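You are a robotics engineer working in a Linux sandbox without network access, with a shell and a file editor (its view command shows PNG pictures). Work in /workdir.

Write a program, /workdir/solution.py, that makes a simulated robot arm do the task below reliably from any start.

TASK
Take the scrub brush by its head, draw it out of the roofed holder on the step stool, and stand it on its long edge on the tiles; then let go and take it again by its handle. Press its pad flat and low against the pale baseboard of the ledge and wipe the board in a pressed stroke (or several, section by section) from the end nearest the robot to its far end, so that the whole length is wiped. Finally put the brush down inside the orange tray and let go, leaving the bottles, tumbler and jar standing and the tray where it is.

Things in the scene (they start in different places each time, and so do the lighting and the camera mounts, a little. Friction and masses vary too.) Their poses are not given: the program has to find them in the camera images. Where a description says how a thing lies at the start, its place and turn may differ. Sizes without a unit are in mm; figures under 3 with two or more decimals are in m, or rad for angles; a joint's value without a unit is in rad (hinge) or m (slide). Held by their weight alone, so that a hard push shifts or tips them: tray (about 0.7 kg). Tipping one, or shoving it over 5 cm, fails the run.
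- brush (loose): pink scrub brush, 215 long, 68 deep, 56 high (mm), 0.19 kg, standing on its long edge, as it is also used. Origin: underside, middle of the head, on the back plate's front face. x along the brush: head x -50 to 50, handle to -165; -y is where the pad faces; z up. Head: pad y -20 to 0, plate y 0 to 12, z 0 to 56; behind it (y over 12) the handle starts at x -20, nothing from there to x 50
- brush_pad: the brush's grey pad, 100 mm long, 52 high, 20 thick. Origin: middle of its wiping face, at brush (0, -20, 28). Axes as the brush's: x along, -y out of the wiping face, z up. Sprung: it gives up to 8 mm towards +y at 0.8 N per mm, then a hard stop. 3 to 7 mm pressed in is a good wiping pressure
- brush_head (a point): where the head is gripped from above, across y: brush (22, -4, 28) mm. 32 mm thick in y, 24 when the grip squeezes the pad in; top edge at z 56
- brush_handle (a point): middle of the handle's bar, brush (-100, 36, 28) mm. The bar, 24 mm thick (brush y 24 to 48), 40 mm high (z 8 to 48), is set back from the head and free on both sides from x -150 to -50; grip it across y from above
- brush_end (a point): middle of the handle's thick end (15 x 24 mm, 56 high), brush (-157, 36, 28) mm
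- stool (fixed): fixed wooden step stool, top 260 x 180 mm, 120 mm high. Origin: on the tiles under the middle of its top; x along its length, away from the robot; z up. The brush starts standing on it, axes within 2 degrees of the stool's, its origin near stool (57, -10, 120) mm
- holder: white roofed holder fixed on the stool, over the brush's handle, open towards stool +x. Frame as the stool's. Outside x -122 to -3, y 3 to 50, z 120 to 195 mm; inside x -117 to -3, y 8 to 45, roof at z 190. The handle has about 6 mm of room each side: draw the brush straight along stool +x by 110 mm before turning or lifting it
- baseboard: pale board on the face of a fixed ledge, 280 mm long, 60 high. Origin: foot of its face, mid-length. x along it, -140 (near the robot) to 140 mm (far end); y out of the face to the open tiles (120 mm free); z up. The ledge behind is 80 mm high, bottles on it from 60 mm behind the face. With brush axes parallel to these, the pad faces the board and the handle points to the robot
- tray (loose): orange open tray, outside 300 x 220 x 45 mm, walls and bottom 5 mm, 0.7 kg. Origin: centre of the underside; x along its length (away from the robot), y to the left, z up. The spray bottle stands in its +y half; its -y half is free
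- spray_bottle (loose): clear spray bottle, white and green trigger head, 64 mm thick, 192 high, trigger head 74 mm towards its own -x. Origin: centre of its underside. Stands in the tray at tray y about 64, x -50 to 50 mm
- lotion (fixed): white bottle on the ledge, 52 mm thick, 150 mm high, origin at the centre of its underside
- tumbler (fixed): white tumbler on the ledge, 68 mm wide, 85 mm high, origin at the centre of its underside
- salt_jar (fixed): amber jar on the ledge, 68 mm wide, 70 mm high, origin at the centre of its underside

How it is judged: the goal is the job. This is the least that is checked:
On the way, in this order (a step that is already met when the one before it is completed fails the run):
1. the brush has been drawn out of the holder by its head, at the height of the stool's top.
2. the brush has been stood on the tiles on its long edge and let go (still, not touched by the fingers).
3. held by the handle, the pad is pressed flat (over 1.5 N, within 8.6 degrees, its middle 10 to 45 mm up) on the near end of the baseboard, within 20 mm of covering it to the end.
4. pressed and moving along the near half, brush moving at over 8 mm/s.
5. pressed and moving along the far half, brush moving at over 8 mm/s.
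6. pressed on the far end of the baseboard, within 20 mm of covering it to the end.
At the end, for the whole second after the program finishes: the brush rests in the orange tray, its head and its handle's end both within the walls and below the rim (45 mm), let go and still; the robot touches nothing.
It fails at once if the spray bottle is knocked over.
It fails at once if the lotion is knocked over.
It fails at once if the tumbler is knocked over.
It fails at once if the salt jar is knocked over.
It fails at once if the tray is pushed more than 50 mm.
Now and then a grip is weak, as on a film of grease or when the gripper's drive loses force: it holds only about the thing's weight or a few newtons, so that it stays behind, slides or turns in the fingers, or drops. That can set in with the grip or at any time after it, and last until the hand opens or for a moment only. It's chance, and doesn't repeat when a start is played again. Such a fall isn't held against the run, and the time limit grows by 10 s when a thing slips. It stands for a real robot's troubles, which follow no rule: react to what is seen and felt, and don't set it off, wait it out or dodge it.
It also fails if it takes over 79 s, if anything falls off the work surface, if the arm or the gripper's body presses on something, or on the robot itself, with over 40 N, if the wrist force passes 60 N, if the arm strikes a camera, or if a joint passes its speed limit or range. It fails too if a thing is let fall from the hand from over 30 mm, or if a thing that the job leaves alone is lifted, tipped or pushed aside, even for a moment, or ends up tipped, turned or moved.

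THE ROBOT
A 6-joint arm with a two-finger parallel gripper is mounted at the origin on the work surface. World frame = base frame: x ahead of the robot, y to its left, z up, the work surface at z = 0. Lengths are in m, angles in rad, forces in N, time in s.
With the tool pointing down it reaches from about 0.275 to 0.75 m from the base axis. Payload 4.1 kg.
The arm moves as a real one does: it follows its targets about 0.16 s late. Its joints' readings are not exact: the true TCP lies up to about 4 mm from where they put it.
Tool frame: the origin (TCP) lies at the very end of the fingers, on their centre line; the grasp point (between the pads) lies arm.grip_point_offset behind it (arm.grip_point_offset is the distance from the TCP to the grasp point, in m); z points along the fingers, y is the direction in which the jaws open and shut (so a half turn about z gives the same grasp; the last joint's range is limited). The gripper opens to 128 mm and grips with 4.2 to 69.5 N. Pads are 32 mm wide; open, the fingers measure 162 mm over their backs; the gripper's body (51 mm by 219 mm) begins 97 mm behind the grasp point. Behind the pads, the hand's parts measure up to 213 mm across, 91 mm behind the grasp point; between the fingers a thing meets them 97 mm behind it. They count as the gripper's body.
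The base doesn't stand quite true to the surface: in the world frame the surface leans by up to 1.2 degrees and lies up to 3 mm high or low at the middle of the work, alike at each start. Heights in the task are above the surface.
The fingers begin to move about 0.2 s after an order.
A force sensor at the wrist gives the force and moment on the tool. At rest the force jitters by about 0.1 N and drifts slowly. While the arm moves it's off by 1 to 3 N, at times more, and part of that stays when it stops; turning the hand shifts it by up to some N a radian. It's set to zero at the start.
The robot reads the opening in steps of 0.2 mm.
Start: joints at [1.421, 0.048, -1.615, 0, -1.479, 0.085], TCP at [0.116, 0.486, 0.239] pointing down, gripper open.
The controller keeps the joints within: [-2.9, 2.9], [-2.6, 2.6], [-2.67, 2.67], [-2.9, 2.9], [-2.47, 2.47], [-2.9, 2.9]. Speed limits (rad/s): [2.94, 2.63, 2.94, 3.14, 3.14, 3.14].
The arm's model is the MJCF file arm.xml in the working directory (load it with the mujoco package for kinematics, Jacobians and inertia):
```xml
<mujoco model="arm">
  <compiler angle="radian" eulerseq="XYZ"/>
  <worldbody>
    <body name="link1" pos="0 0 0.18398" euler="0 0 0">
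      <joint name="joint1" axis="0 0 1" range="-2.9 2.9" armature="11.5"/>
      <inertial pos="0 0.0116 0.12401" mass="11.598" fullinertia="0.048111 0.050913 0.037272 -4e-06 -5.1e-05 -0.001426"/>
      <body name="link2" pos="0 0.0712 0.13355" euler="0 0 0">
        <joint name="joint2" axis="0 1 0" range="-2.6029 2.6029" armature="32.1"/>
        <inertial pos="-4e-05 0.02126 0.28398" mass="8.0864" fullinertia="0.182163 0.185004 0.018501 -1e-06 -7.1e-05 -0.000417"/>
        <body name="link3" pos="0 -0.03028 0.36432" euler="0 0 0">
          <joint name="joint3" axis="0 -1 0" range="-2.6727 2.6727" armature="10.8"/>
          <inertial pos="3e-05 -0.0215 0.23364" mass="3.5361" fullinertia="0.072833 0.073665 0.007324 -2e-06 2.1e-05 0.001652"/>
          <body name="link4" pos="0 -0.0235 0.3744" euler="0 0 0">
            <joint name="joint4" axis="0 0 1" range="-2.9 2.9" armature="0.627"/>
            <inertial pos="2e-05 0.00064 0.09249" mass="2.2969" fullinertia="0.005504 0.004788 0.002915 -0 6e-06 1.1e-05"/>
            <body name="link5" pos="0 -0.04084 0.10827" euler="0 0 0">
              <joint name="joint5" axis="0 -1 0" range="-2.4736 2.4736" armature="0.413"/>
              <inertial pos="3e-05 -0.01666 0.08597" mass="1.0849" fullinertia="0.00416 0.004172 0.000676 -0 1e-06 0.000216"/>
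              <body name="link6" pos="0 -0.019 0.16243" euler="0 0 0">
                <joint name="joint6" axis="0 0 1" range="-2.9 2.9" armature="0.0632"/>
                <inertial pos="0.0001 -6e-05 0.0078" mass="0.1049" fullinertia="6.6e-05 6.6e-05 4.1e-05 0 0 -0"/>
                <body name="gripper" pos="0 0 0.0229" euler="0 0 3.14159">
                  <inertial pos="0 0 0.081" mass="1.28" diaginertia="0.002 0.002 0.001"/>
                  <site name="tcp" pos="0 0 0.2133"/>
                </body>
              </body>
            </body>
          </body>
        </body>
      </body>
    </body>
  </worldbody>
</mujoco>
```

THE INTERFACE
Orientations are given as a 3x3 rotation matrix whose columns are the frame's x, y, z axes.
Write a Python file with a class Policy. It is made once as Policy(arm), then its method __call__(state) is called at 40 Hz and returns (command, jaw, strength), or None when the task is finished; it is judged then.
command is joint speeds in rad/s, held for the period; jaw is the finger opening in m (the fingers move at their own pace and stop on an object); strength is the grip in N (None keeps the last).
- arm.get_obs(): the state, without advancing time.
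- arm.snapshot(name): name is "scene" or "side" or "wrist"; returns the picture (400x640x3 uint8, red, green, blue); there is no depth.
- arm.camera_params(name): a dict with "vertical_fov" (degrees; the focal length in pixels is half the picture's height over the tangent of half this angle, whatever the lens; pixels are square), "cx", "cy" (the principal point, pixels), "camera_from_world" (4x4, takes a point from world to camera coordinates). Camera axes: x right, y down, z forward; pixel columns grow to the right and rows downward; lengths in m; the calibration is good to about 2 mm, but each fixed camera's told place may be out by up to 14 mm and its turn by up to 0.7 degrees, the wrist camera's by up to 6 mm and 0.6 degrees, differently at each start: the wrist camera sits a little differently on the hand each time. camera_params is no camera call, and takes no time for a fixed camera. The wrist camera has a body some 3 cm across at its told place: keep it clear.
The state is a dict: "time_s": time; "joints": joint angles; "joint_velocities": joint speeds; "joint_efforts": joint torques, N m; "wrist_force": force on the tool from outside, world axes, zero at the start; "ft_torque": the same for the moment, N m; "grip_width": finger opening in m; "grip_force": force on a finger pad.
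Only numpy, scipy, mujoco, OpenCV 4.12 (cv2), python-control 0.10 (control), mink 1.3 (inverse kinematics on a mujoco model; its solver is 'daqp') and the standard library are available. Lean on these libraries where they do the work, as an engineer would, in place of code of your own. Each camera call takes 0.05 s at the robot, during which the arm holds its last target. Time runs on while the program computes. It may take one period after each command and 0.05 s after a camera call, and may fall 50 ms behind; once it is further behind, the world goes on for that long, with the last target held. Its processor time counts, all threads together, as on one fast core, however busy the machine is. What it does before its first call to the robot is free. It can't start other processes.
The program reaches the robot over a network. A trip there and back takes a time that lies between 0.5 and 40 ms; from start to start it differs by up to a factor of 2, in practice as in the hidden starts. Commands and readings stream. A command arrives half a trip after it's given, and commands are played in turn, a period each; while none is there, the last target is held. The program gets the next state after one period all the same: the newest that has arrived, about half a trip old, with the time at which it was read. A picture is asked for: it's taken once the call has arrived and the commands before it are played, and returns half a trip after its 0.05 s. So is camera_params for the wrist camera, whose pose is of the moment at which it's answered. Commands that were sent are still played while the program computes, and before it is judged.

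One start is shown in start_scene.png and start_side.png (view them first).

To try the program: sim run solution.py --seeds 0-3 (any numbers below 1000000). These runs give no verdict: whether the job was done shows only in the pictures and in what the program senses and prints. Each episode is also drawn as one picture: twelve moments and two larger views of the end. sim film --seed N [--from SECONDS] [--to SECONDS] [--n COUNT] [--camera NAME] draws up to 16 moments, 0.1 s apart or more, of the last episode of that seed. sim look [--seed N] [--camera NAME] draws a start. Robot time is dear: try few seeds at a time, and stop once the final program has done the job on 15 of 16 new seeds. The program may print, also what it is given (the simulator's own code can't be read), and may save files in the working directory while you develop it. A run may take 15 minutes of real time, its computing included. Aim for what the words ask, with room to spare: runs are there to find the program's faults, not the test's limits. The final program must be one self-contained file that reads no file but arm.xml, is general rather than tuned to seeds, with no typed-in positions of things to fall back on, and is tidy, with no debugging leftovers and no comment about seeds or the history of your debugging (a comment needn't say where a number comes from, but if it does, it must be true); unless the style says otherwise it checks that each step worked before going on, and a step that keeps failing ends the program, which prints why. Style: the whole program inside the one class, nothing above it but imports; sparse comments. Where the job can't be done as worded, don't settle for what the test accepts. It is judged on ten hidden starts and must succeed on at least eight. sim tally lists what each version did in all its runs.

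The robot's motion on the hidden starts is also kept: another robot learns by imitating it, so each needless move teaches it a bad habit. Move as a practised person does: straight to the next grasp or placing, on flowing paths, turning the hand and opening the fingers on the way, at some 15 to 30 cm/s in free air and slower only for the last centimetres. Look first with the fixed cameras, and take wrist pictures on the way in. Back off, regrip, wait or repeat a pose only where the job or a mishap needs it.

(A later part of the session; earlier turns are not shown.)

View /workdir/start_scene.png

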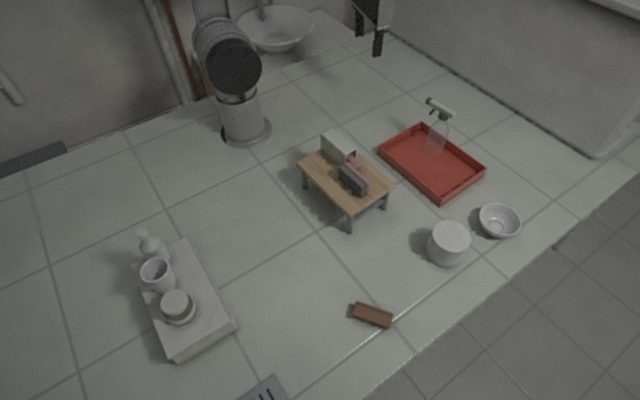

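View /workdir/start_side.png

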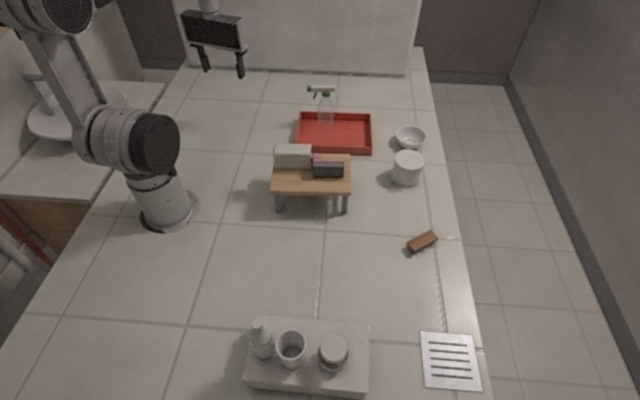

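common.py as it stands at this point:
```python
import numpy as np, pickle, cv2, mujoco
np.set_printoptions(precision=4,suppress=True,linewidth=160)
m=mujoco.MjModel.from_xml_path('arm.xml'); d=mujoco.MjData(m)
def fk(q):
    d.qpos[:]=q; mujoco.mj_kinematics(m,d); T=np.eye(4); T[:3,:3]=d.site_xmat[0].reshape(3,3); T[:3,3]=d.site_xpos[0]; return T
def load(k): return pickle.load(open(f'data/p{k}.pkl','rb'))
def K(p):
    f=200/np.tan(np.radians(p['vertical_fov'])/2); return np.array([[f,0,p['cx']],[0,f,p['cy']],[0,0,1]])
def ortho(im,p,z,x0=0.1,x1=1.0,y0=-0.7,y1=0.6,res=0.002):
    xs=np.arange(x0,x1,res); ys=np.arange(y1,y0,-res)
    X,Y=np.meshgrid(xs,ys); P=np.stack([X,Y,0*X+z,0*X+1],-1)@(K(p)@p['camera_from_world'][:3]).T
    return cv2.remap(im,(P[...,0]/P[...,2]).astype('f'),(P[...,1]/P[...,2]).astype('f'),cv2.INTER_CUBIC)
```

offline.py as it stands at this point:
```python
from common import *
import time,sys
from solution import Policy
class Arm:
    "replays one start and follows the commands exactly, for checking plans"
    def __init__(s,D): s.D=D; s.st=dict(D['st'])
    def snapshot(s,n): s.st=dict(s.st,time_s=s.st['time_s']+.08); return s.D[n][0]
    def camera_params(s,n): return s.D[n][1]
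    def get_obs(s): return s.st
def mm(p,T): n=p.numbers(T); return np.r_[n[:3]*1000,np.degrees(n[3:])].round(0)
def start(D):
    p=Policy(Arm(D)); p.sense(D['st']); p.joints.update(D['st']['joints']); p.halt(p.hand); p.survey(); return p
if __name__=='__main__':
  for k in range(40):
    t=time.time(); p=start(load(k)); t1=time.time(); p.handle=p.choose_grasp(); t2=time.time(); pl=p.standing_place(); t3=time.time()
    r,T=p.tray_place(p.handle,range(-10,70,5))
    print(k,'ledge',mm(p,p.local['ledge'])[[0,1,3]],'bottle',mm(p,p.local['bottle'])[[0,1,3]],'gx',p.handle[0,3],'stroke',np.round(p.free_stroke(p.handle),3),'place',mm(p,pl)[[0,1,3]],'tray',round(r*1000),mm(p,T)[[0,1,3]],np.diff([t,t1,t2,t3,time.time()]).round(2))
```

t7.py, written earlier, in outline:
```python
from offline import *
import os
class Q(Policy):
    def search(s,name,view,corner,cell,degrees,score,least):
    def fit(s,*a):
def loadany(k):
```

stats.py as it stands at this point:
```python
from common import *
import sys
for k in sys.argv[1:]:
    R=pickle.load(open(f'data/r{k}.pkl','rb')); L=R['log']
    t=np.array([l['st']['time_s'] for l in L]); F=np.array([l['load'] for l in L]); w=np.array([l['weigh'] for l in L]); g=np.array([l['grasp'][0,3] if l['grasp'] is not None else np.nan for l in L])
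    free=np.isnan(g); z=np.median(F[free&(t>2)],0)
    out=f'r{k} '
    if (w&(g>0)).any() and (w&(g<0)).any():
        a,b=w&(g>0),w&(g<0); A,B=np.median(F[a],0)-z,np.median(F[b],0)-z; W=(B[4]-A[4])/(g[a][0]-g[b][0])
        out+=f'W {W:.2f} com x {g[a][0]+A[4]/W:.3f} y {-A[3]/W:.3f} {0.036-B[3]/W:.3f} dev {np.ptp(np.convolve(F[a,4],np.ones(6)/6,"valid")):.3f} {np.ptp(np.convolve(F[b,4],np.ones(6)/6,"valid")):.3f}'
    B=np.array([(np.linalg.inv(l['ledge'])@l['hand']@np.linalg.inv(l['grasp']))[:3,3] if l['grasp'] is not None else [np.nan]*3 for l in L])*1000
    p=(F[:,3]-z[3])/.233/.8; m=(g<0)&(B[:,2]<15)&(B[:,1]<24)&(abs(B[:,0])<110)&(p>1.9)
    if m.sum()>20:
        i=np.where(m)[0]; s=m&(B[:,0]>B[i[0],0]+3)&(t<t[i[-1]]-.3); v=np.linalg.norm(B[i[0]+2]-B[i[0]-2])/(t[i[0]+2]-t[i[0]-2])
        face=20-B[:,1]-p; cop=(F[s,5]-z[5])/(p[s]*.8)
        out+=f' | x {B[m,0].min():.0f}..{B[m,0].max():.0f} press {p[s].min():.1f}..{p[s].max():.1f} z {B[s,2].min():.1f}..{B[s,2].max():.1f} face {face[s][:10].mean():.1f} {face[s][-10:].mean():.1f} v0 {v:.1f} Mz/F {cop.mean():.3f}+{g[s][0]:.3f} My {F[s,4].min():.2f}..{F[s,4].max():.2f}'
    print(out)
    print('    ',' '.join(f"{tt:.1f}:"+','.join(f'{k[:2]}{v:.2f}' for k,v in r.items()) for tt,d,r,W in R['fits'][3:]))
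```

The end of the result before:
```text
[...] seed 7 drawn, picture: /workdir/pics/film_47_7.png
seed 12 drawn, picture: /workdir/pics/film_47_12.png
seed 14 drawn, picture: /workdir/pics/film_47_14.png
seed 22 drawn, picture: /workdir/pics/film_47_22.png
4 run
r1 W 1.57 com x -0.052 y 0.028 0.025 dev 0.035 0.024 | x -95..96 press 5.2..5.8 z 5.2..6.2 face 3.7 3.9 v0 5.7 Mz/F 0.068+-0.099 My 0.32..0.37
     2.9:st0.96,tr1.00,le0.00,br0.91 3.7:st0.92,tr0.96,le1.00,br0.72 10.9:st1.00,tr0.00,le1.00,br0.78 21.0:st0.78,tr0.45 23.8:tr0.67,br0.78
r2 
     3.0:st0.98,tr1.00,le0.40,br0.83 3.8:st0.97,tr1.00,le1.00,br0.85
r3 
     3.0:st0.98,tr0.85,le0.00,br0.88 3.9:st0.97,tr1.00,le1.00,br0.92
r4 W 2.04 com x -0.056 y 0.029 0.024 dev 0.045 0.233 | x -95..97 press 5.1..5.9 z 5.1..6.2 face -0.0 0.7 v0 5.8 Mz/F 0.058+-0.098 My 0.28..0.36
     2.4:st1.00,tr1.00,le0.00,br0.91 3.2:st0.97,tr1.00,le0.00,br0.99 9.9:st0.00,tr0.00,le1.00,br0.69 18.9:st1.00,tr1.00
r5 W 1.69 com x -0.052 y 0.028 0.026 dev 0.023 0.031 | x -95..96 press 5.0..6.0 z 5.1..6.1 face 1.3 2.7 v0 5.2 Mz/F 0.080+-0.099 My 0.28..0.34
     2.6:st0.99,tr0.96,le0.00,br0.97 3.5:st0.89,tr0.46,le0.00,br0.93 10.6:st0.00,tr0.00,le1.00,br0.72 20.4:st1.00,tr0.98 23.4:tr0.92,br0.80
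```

```bash
cd /workdir; cat > p2.py <<'E'
from common import *
import sys, matplotlib; matplotlib.use('Agg'); import matplotlib.pyplot as P
ks=sys.argv[1:]; f,a=P.subplots(4,len(ks),figsize=(6.5*len(ks),13),squeeze=False)
for j,k in enumerate(ks):
    k,*w=k.split(':'); L=pickle.load(open(f'data/r{k}.pkl','rb'))['log']; t=np.array([l['st']['time_s'] for l in L])
    lo,hi=(float(w[0]),float(w[1])) if w else (t[-1]-3,t[-1]); L=[l for l,x in zip(L,t) if lo<=x<=hi]; t=t[(t>=lo)&(t<=hi)]
    H=np.array([l['hand'] for l in L]); F=np.array([l['load'] for l in L])
    a[0,j].plot(t,(H[:,:3,3]-H[0,:3,3]*[1,1,0])*1000); a[0,j].set_title(k); a[1,j].plot(t,F[:,:3]); a[2,j].plot(t,F[:,3:],'.-'); a[2,j].set_ylim(-.4,.4)
    a[3,j].plot(t,[l['st']['grip_width']*1000 for l in L]); a[3,j].plot(t,[l['st']['grip_force'] for l in L])
for x in a.flat: x.grid()
P.tight_layout(); P.savefig('m1.png',dpi=80)
E
python p2.py 2 3 4
```

View /workdir/m1.png

View /workdir/pics/film_47_14.png

View /workdir/pics/film_47_12.png

View /workdir/pics/film_47_22.png

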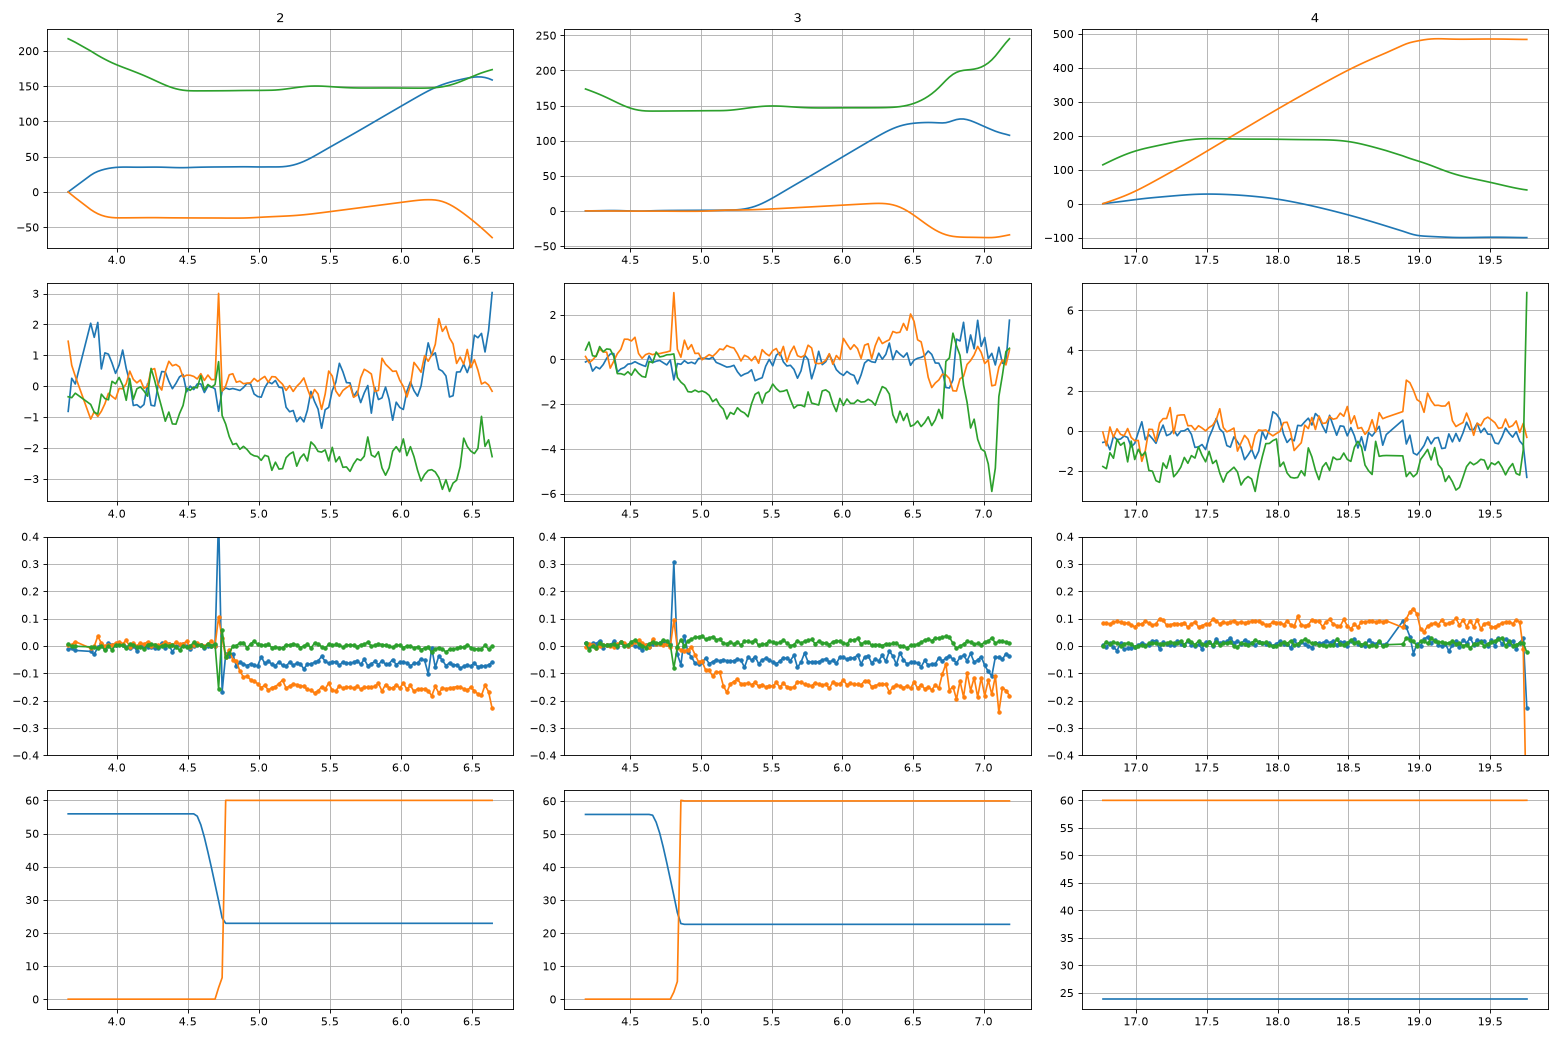

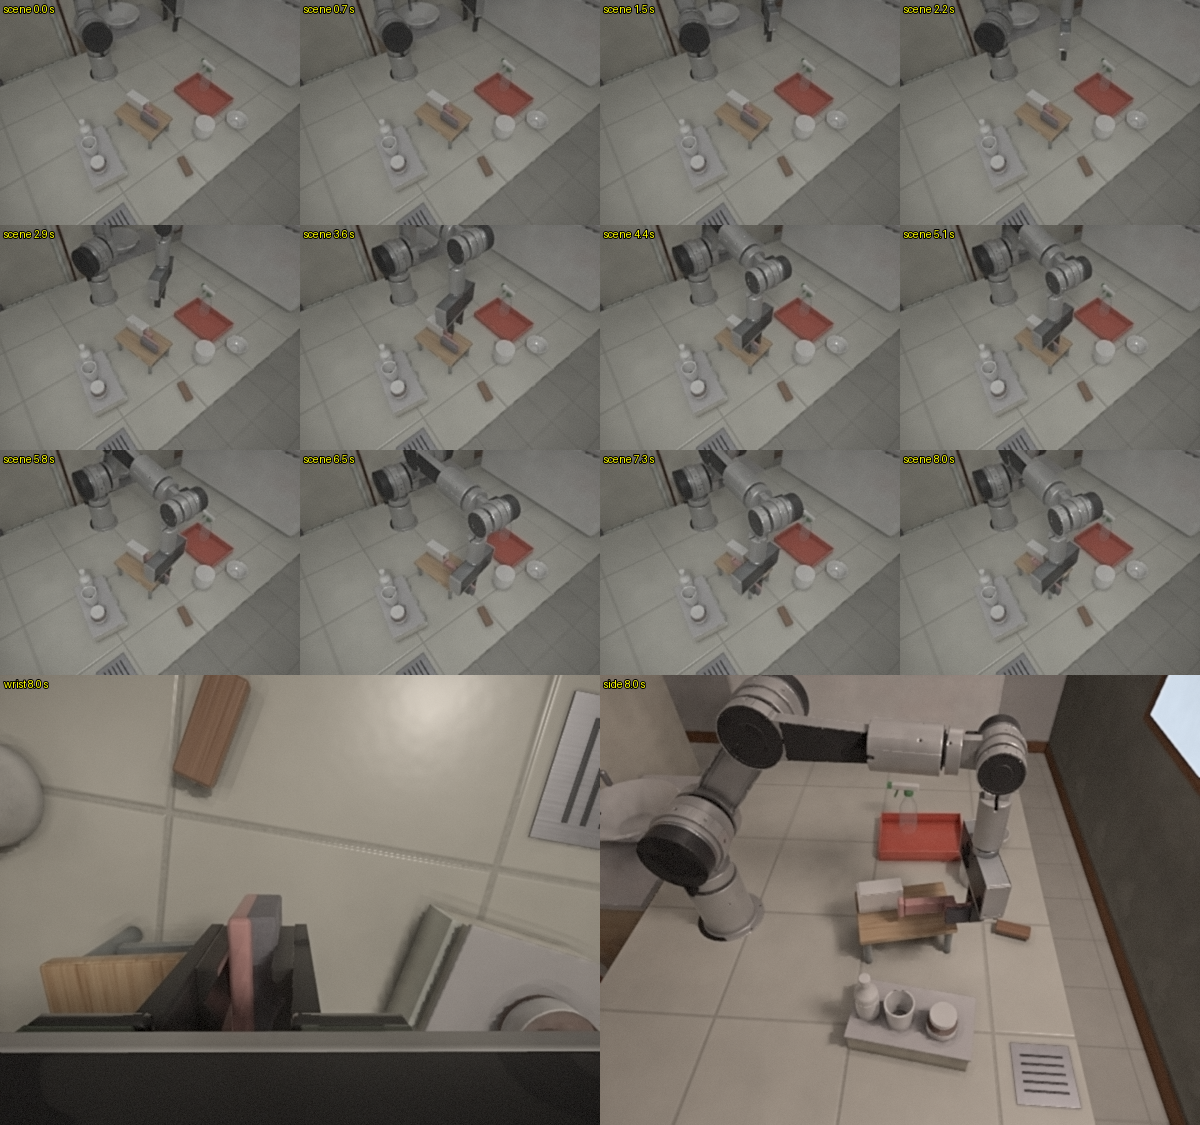

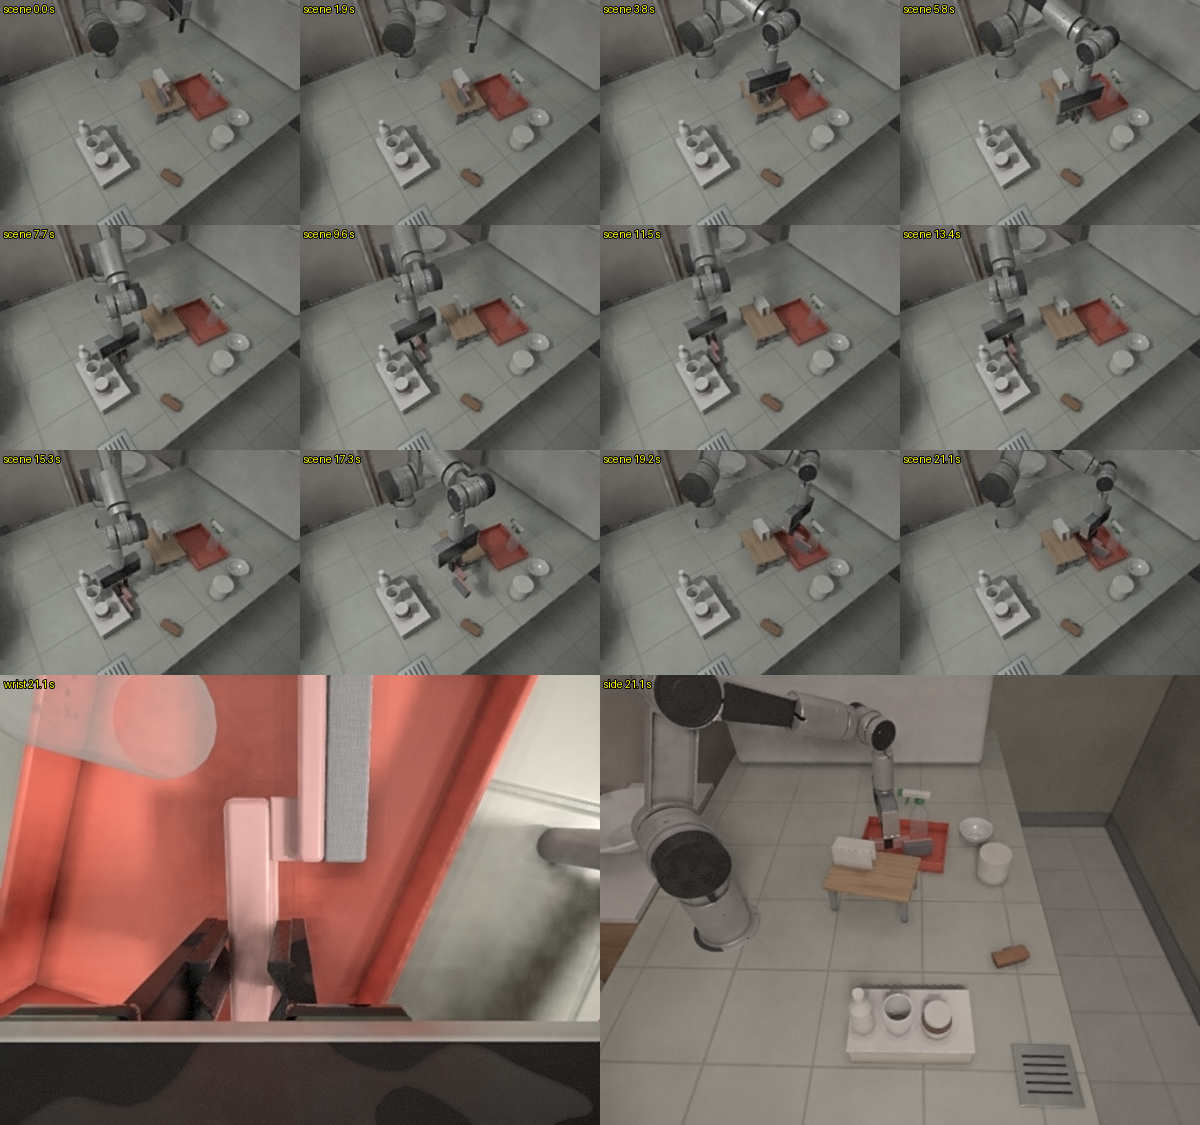

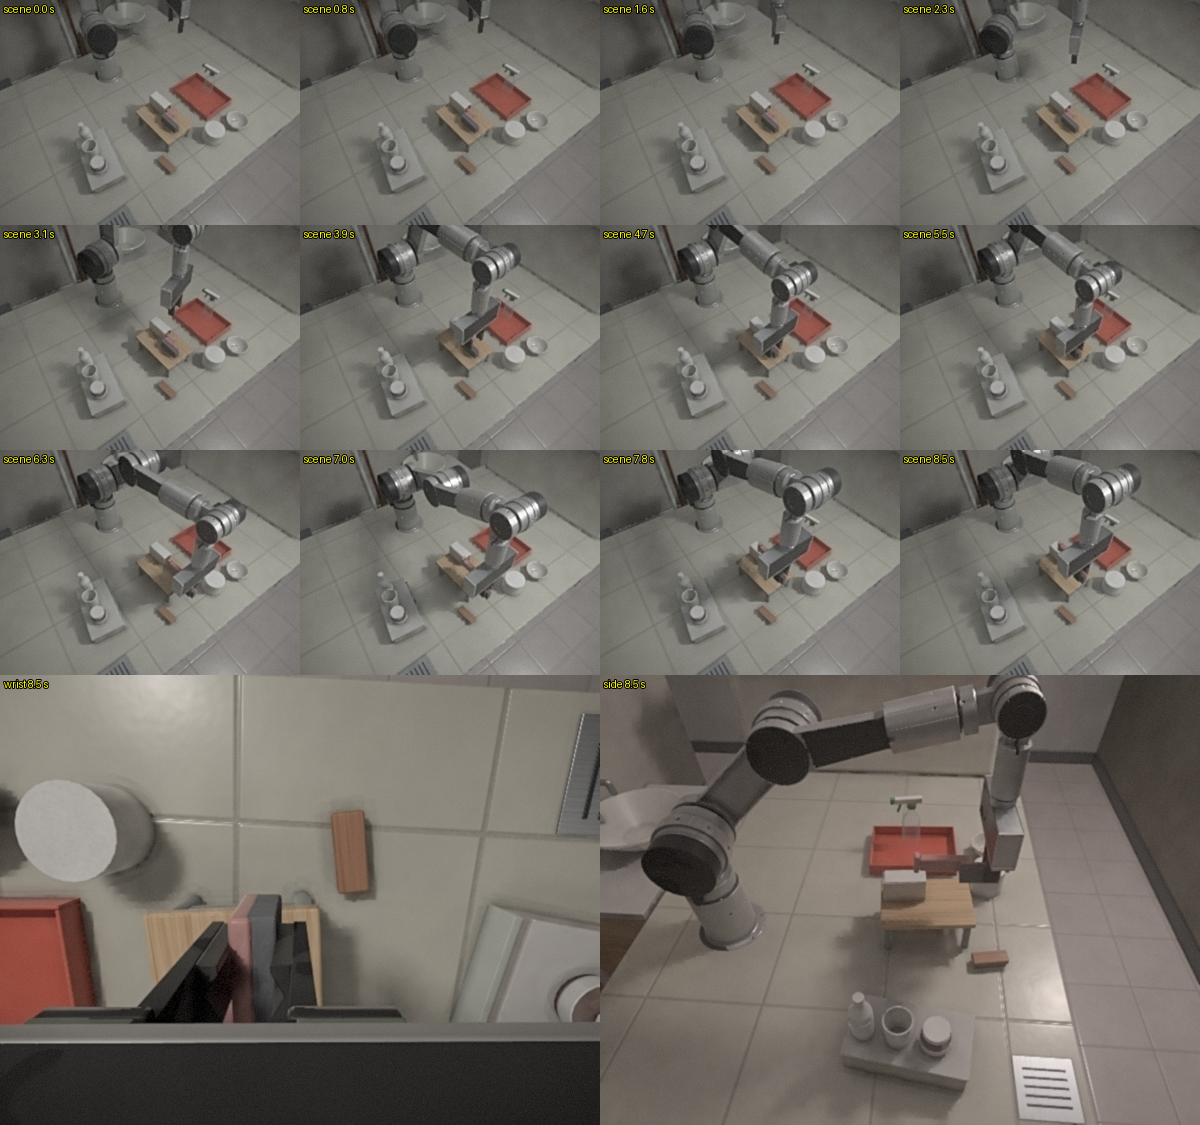

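```bash
cd /workdir; cat > t8.py <<'E'
from offline import *
p=Policy(None)
for k in sys.argv[1:]:
    R=pickle.load(open(f'data/r{k}.pkl','rb'))
    for tt,d,r,W in R['fits'][2:]:
        n=p.numbers(W['floor']); print(k,round(tt,1),'floor z@mid',round((W['floor']@[.5,0,0,1])[2]*1000,1),'tilt',np.degrees(n[4:]).round(2),'tray',(W['tray'][:3,3]*1000).round(1),'ledge',(W['ledge'][:3,3]*1000).round(1),np.degrees(p.numbers(W['ledge'])[3]).round(2),'stool',(W['stool'][:3,3]*1000).round(1))
    L=R['log']; l=[l for l in L if l['grasp'] is not None][-1]; B=l['hand']@np.linalg.inv(l['grasp']); print('  last brush in tray',mm(p,np.linalg.inv(W['tray'])@B),'world',B[:3,3],l['load'])
E
python t8.py 1 4 5; python plot.py 4
```

View /workdir/m2.png

```text
1 0.3 floor z@mid -12.7 tilt [ 0.74 -1.24] tray [465.3 447.  -21.9] ledge [ 619.9 -273.4   -8.3] 0.42 stool [565.2  45.  -14.5]
1 2.9 floor z@mid -2.5 tilt [ 0.69 -0.89] tray [463.  439.5  -8.8] ledge [ 621.3 -275.3    0.3] 0.78 stool [565.6  42.1  -4. ]
1 3.7 floor z@mid -2.2 tilt [ 0.69 -0.89] tray [461.9 438.3  -8.6] ledge [ 620.1 -275.7    0.6] 0.81 stool [564.7  40.9  -3.6]
1 10.9 floor z@mid -1.9 tilt [ 0.73 -0.88] tray [460.  442.1  -8.1] ledge [ 618.8 -270.7    0.8] 0.73 stool [562.4  44.4  -3.3]
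1 21.0 floor z@mid -3.9 tilt [ 0.76 -0.95] tray [462.  439.9 -10.6] ledge [ 619.5 -272.5   -1. ] 0.66 stool [563.5  43.   -5.4]
1 23.8 floor z@mid -2.8 tilt [ 0.76 -0.89] tray [463.6 437.3  -9. ] ledge [ 620.  -274.    -0.1] 0.58 stool [564.2  41.4  -4.3]
  last brush in tray [ 47. -19.   7.  30.  -0.  -0.] world [ 0.5133  0.4253 -0.0024] [-0.2813  0.1133 -1.353   0.0194  0.0751 -0.0065]
4 0.3 floor z@mid -9.0 tilt [ 0.2  -1.11] tray [533.9 369.1 -16.4] ledge [ 565.5 -238.6   -4.6] 0.87 stool [446.8 126.1 -11.3]
4 2.4 floor z@mid -0.4 tilt [ 0.44 -0.78] tray [536.5 362.3  -5.6] ledge [ 568.4 -243.5    2.4] 0.97 stool [450.1 119.8  -1.5]
4 3.2 floor z@mid 0.1 tilt [ 0.47 -0.84] tray [537.2 359.7  -5.6] ledge [ 567.4 -245.4    3.1] 0.9 stool [449.1 118.1  -1.2]
4 9.9 floor z@mid 0.7 tilt [ 0.48 -0.84] tray [535.9 361.2  -4.9] ledge [ 565.1 -243.     3.7] 0.94 stool [447.8 119.6  -0.6]
4 18.9 floor z@mid 1.5 tilt [ 0.48 -0.8 ] tray [536.5 360.3  -3.8] ledge [ 565.9 -243.4    4.4] 0.94 stool [449.1 119.1   0.3]
  last brush in tray [ 49. -28.  16.  20.  -0.  -0.] world [0.5815 0.3264 0.0126] [-2.3314 -0.3358  6.8848 -0.2264 -0.7133 -0.0237]
5 0.3 floor z@mid -4.3 tilt [ 0.64 -0.87] tray [474.7 357.4  -9.4] ledge [ 555.1 -348.2    0.4] -3.78 stool [515.4 107.5  -6.1]
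5 2.6 floor z@mid -0.2 tilt [ 0.81 -0.87] tray [480.7 344.   -5.1] ledge [ 562.8 -357.8    4.3] -3.58 stool [522.2  96.8  -2. ]
5 3.5 floor z@mid 0.2 tilt [ 0.88 -0.93] tray [478.8 342.9  -5. ] ledge [ 561.3 -358.8    5.1] -3.56 stool [520.7  95.6  -1.6]
5 10.6 floor z@mid 0.4 tilt [ 0.9  -0.93] tray [478.7 344.8  -4.8] ledge [ 561.6 -356.1    5.2] -3.35 stool [520.6  97.4  -1.4]
5 20.4 floor z@mid 1.4 tilt [ 0.83 -0.88] tray [481.9 344.   -3.6] ledge [ 563.3 -356.7    6. ] -3.4 stool [522.9  96.7  -0.3]
5 23.4 floor z@mid 0.2 tilt [ 0.85 -0.93] tray [482.  343.7  -5. ] ledge [ 563.4 -357.     5.1] -3.4 stool [523.   96.3  -1.6]
  last brush in tray [ 36. -27.   8.  30.  -0.   0.] world [0.5141 0.3126 0.0033] [ 0.0719 -0.1096 -1.6922  0.0223  0.089   0.0028]
```

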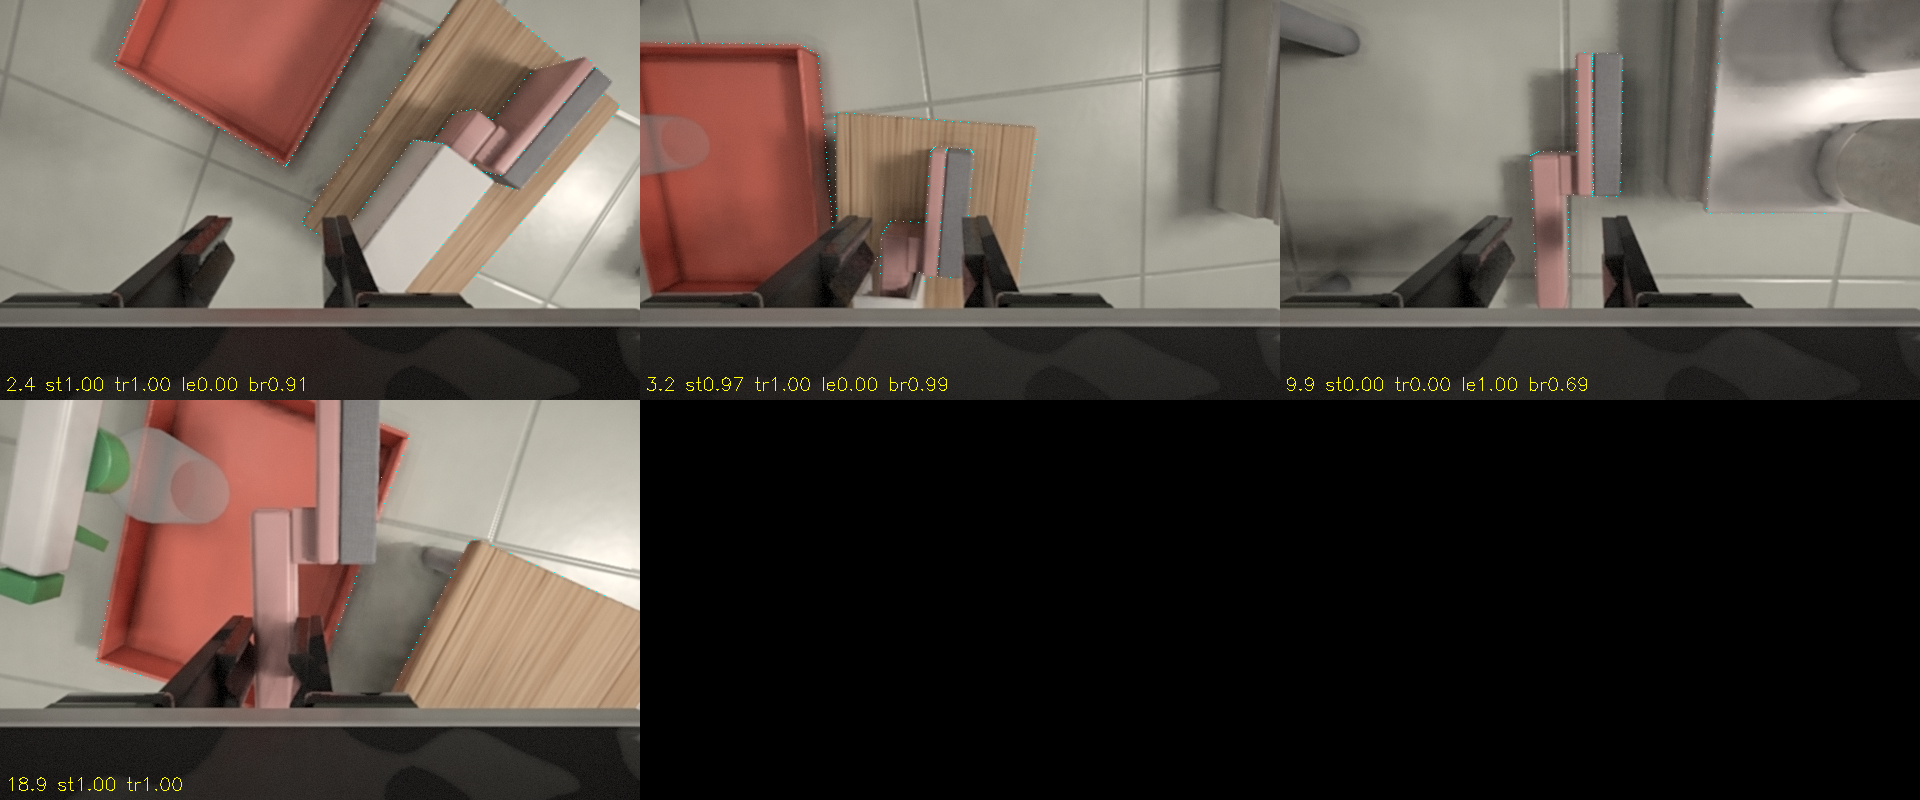

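```bash
cd /workdir; sim film --seed 12 --from 11 --to 21 --n 16 --camera wrist; python - <<'E'
from common import *
I=[]
for k,j in ((1,-2),(4,-1),(5,-2)):
    R=pickle.load(open(f'data/r{k}.pkl','rb')); I.append(cv2.resize(R['raw'][j][2][0:330,180:420],None,fx=2.5,fy=2.5,interpolation=cv2.INTER_CUBIC))
cv2.imwrite('m2.png',np.hstack(I)[...,::-1])
E
```

View /workdir/m2.png

```text
picture: /workdir/pics/part_0_12.png
```

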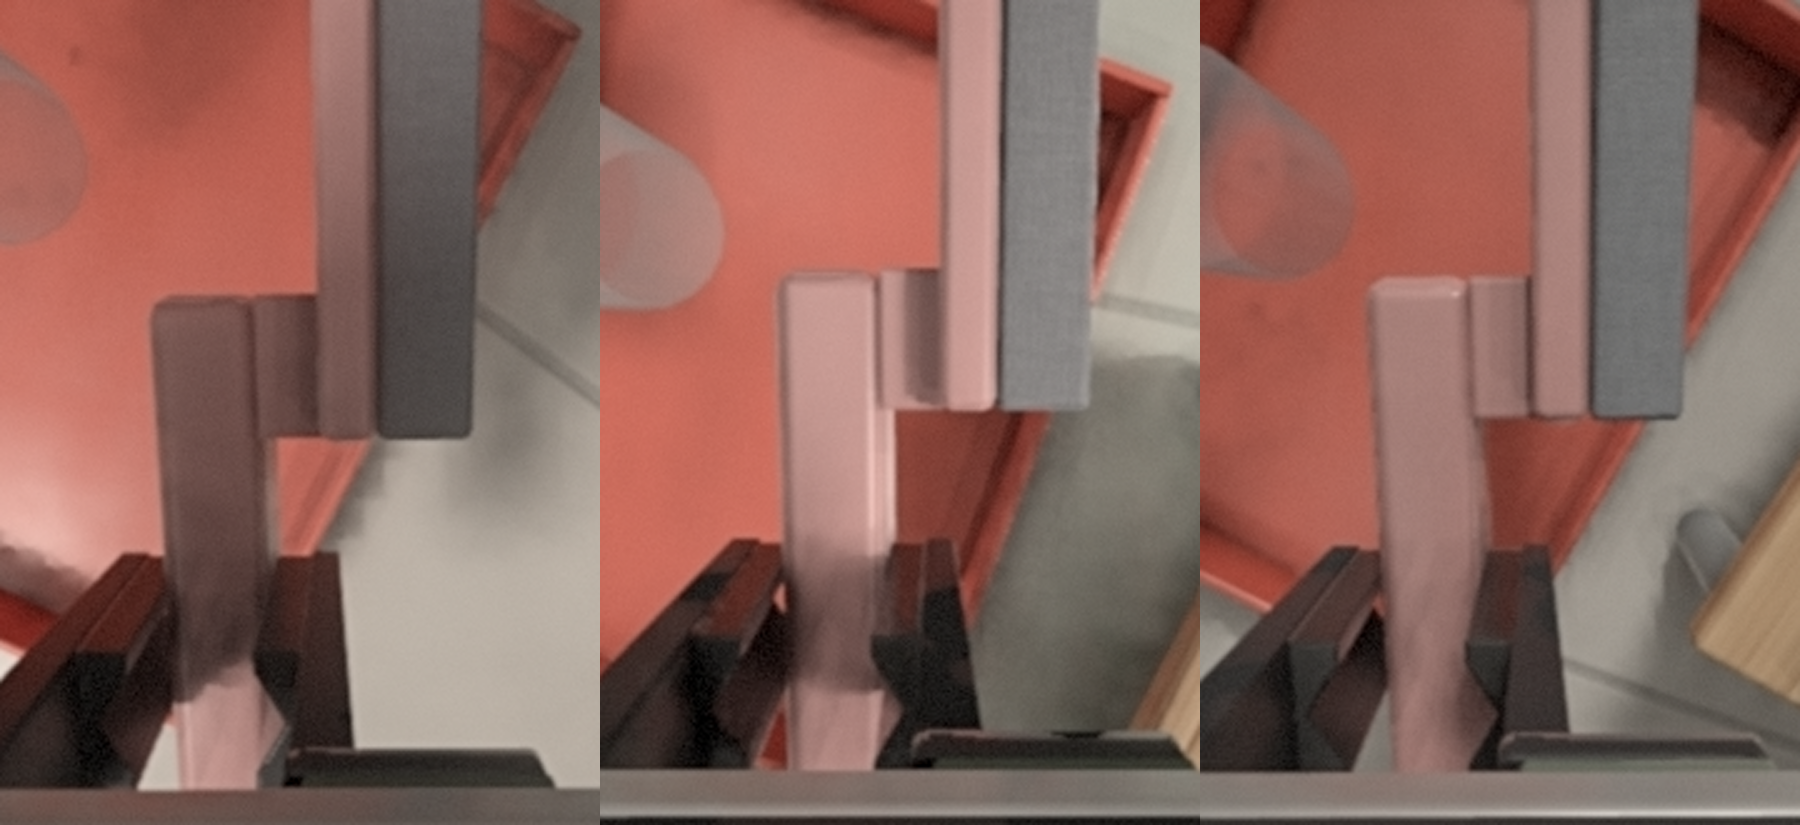

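View /workdir/pics/part_0_12.png

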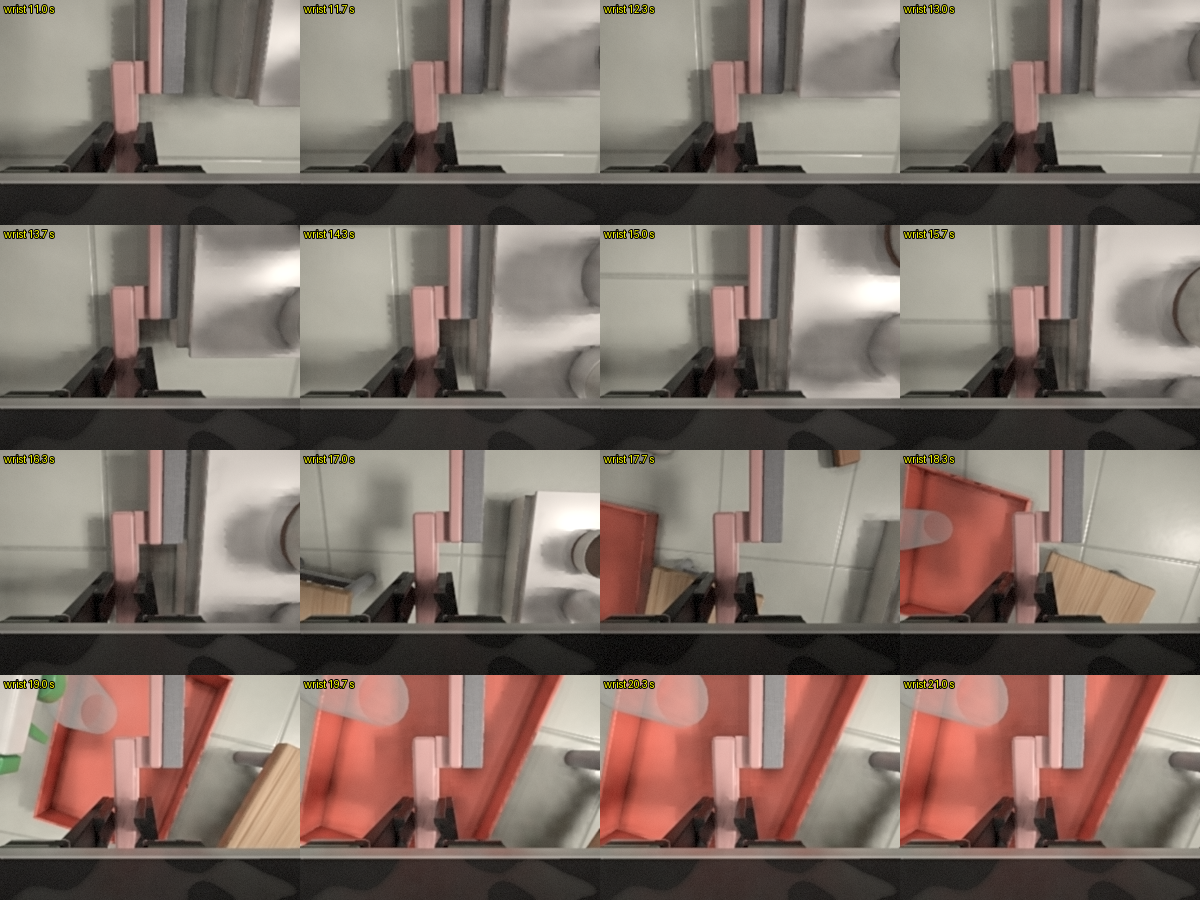

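```bash
cd /workdir; cat > t9.py <<'E'
from offline import *
from t7 import loadany
def replay(k,j):
    R=pickle.load(open(f'data/r{k}.pkl','rb')); p=start(loadany(f'r{k}')); tt,d,r,W=R['fits'][j]
    l=[l for l in R['log'] if l['st']['time_s']<=tt][-1]; p.state=l['st']; p.grasp=l['grasp']
    if l['grasp'] is not None: p.parent['brush']='hand'
    for n in p.parent: p.local[n]=np.linalg.inv(W[p.parent[n]])@W[n] if p.parent[n] else W[n]
    im=R['raw'][d['wrist'][0]][2]; w=p.white['wrist']; return p,im,np.float32(im/w)
for k,j in ((1,-2),(4,-1),(5,-2)):
    p,im,F=replay(k,j); p.cov*=1e-4
    p.assume('brush',p.local['brush'],(.005,.001,.01),(.005,.15,.005)); q=p.fit({'wrist':F},['brush'],(10,5,3,3))
    n=p.numbers(p.local['brush']); print(k,q,mm(p,p.grasp),(n[:3]*1000).round(1),np.degrees(n[3:]).round(1),np.sqrt(np.diag(p.cov)[p.slot['brush']]))
E
python t9.py; python p2.py 4:10.5:13.5 4:13:16.5 4:15.5:19
```

View /workdir/m1.png

```text
1 {'brush': np.float64(0.9464285714285714)} [-99.  36.  27.   0.  -0.   0.] [ 99.5 -35.9 -27.5] [0.1 0.4 0. ] [0.0016 0.0003 0.0013 0.0047 0.0317 0.0038]
4 {'brush': np.float64(0.8387096774193549)} [-98.  36.  27.   0.  -0.   0.] [ 97.7 -36.6 -35.7] [0.1 3.8 0.1] [0.0015 0.0002 0.0014 0.0043 0.0307 0.0036]
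5 {'brush': np.float64(0.9322033898305084)} [-99.  36.  27.   0.  -0.   0.] [101.6 -36.1 -31.3] [0.  0.2 0. ] [0.0014 0.0003 0.0013 0.0048 0.0292 0.0038]
```

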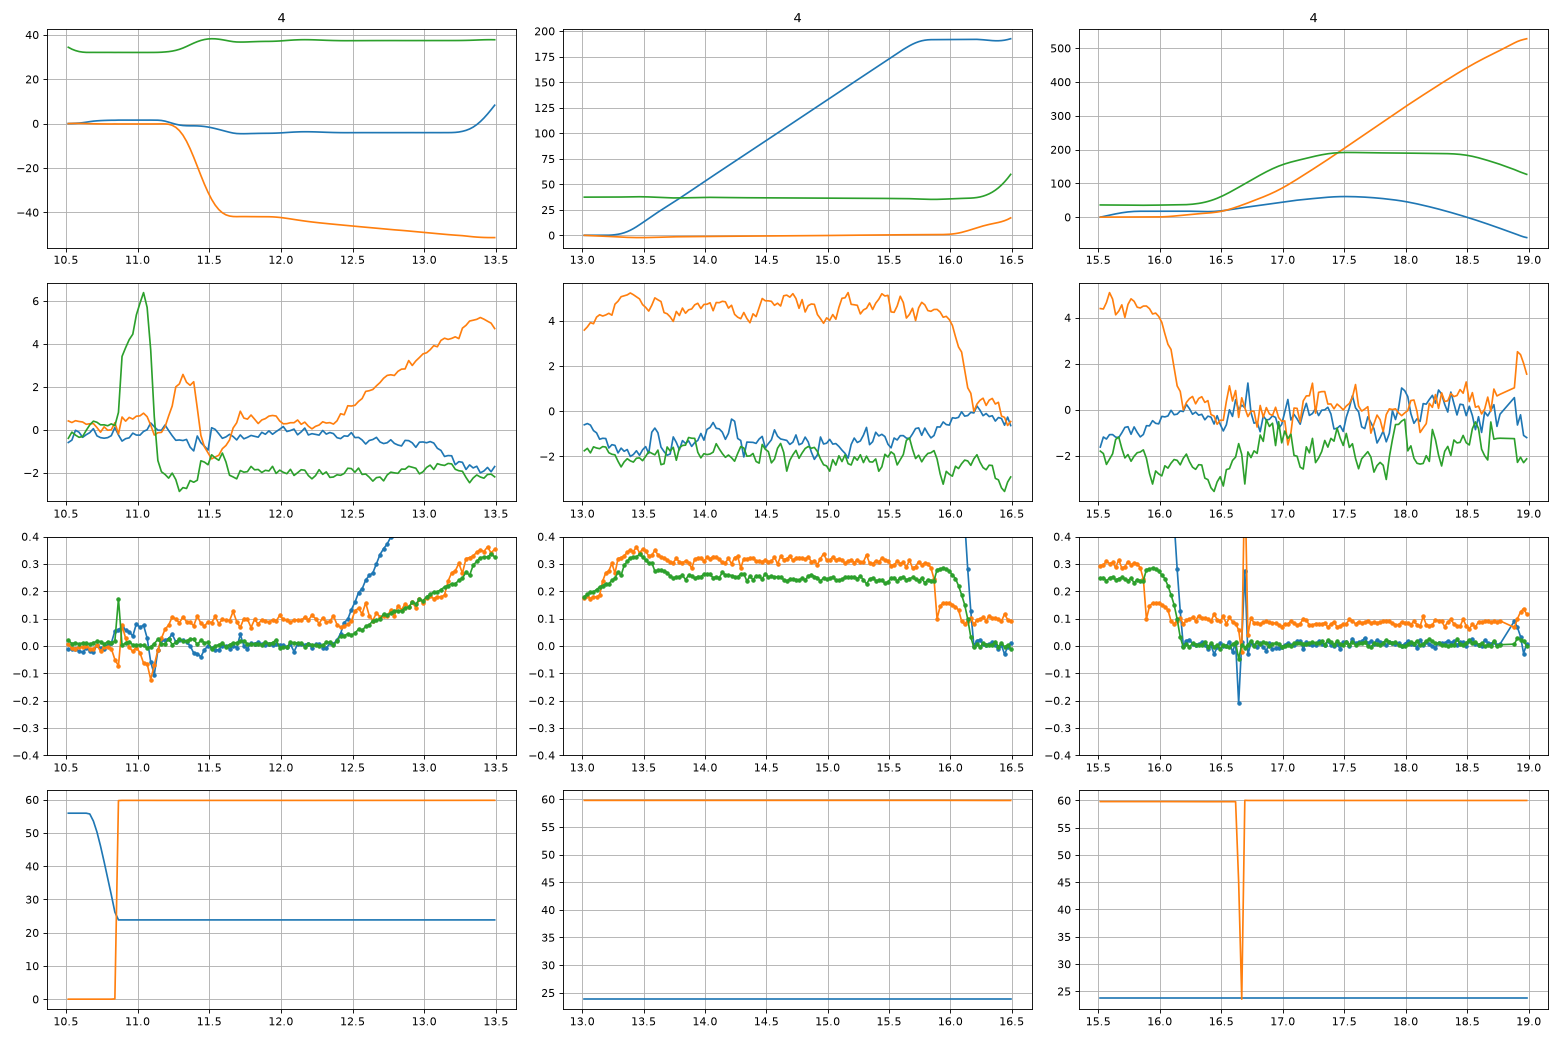

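```bash
cd /workdir; cat > t10.py <<'E'
from offline import *
R=[]
for k in (1,5,13,22):
    D=load(k); p=start(D); row=[]
    for z in (.07,.09,.11,.13):
        X,Y=np.meshgrid(np.arange(.68,.96,.001),np.arange(.36,.04,-.001)); P=p.apply(p.world('floor'),np.stack([X,Y,0*X+z],-1))
        a,b=(cv2.remap(D[n][0][...,1],p.project(n,P).astype('f'),None,cv2.INTER_CUBIC) for n in('scene','side'))
        a,b=(cv2.normalize(x,None,0,255,cv2.NORM_MINMAX) for x in (a,b)); row.append(np.dstack([a,b,b]))
    R.append(np.hstack(row))
cv2.imwrite('m1.png',np.vstack(R))
E
python t10.py
```

View /workdir/m1.png

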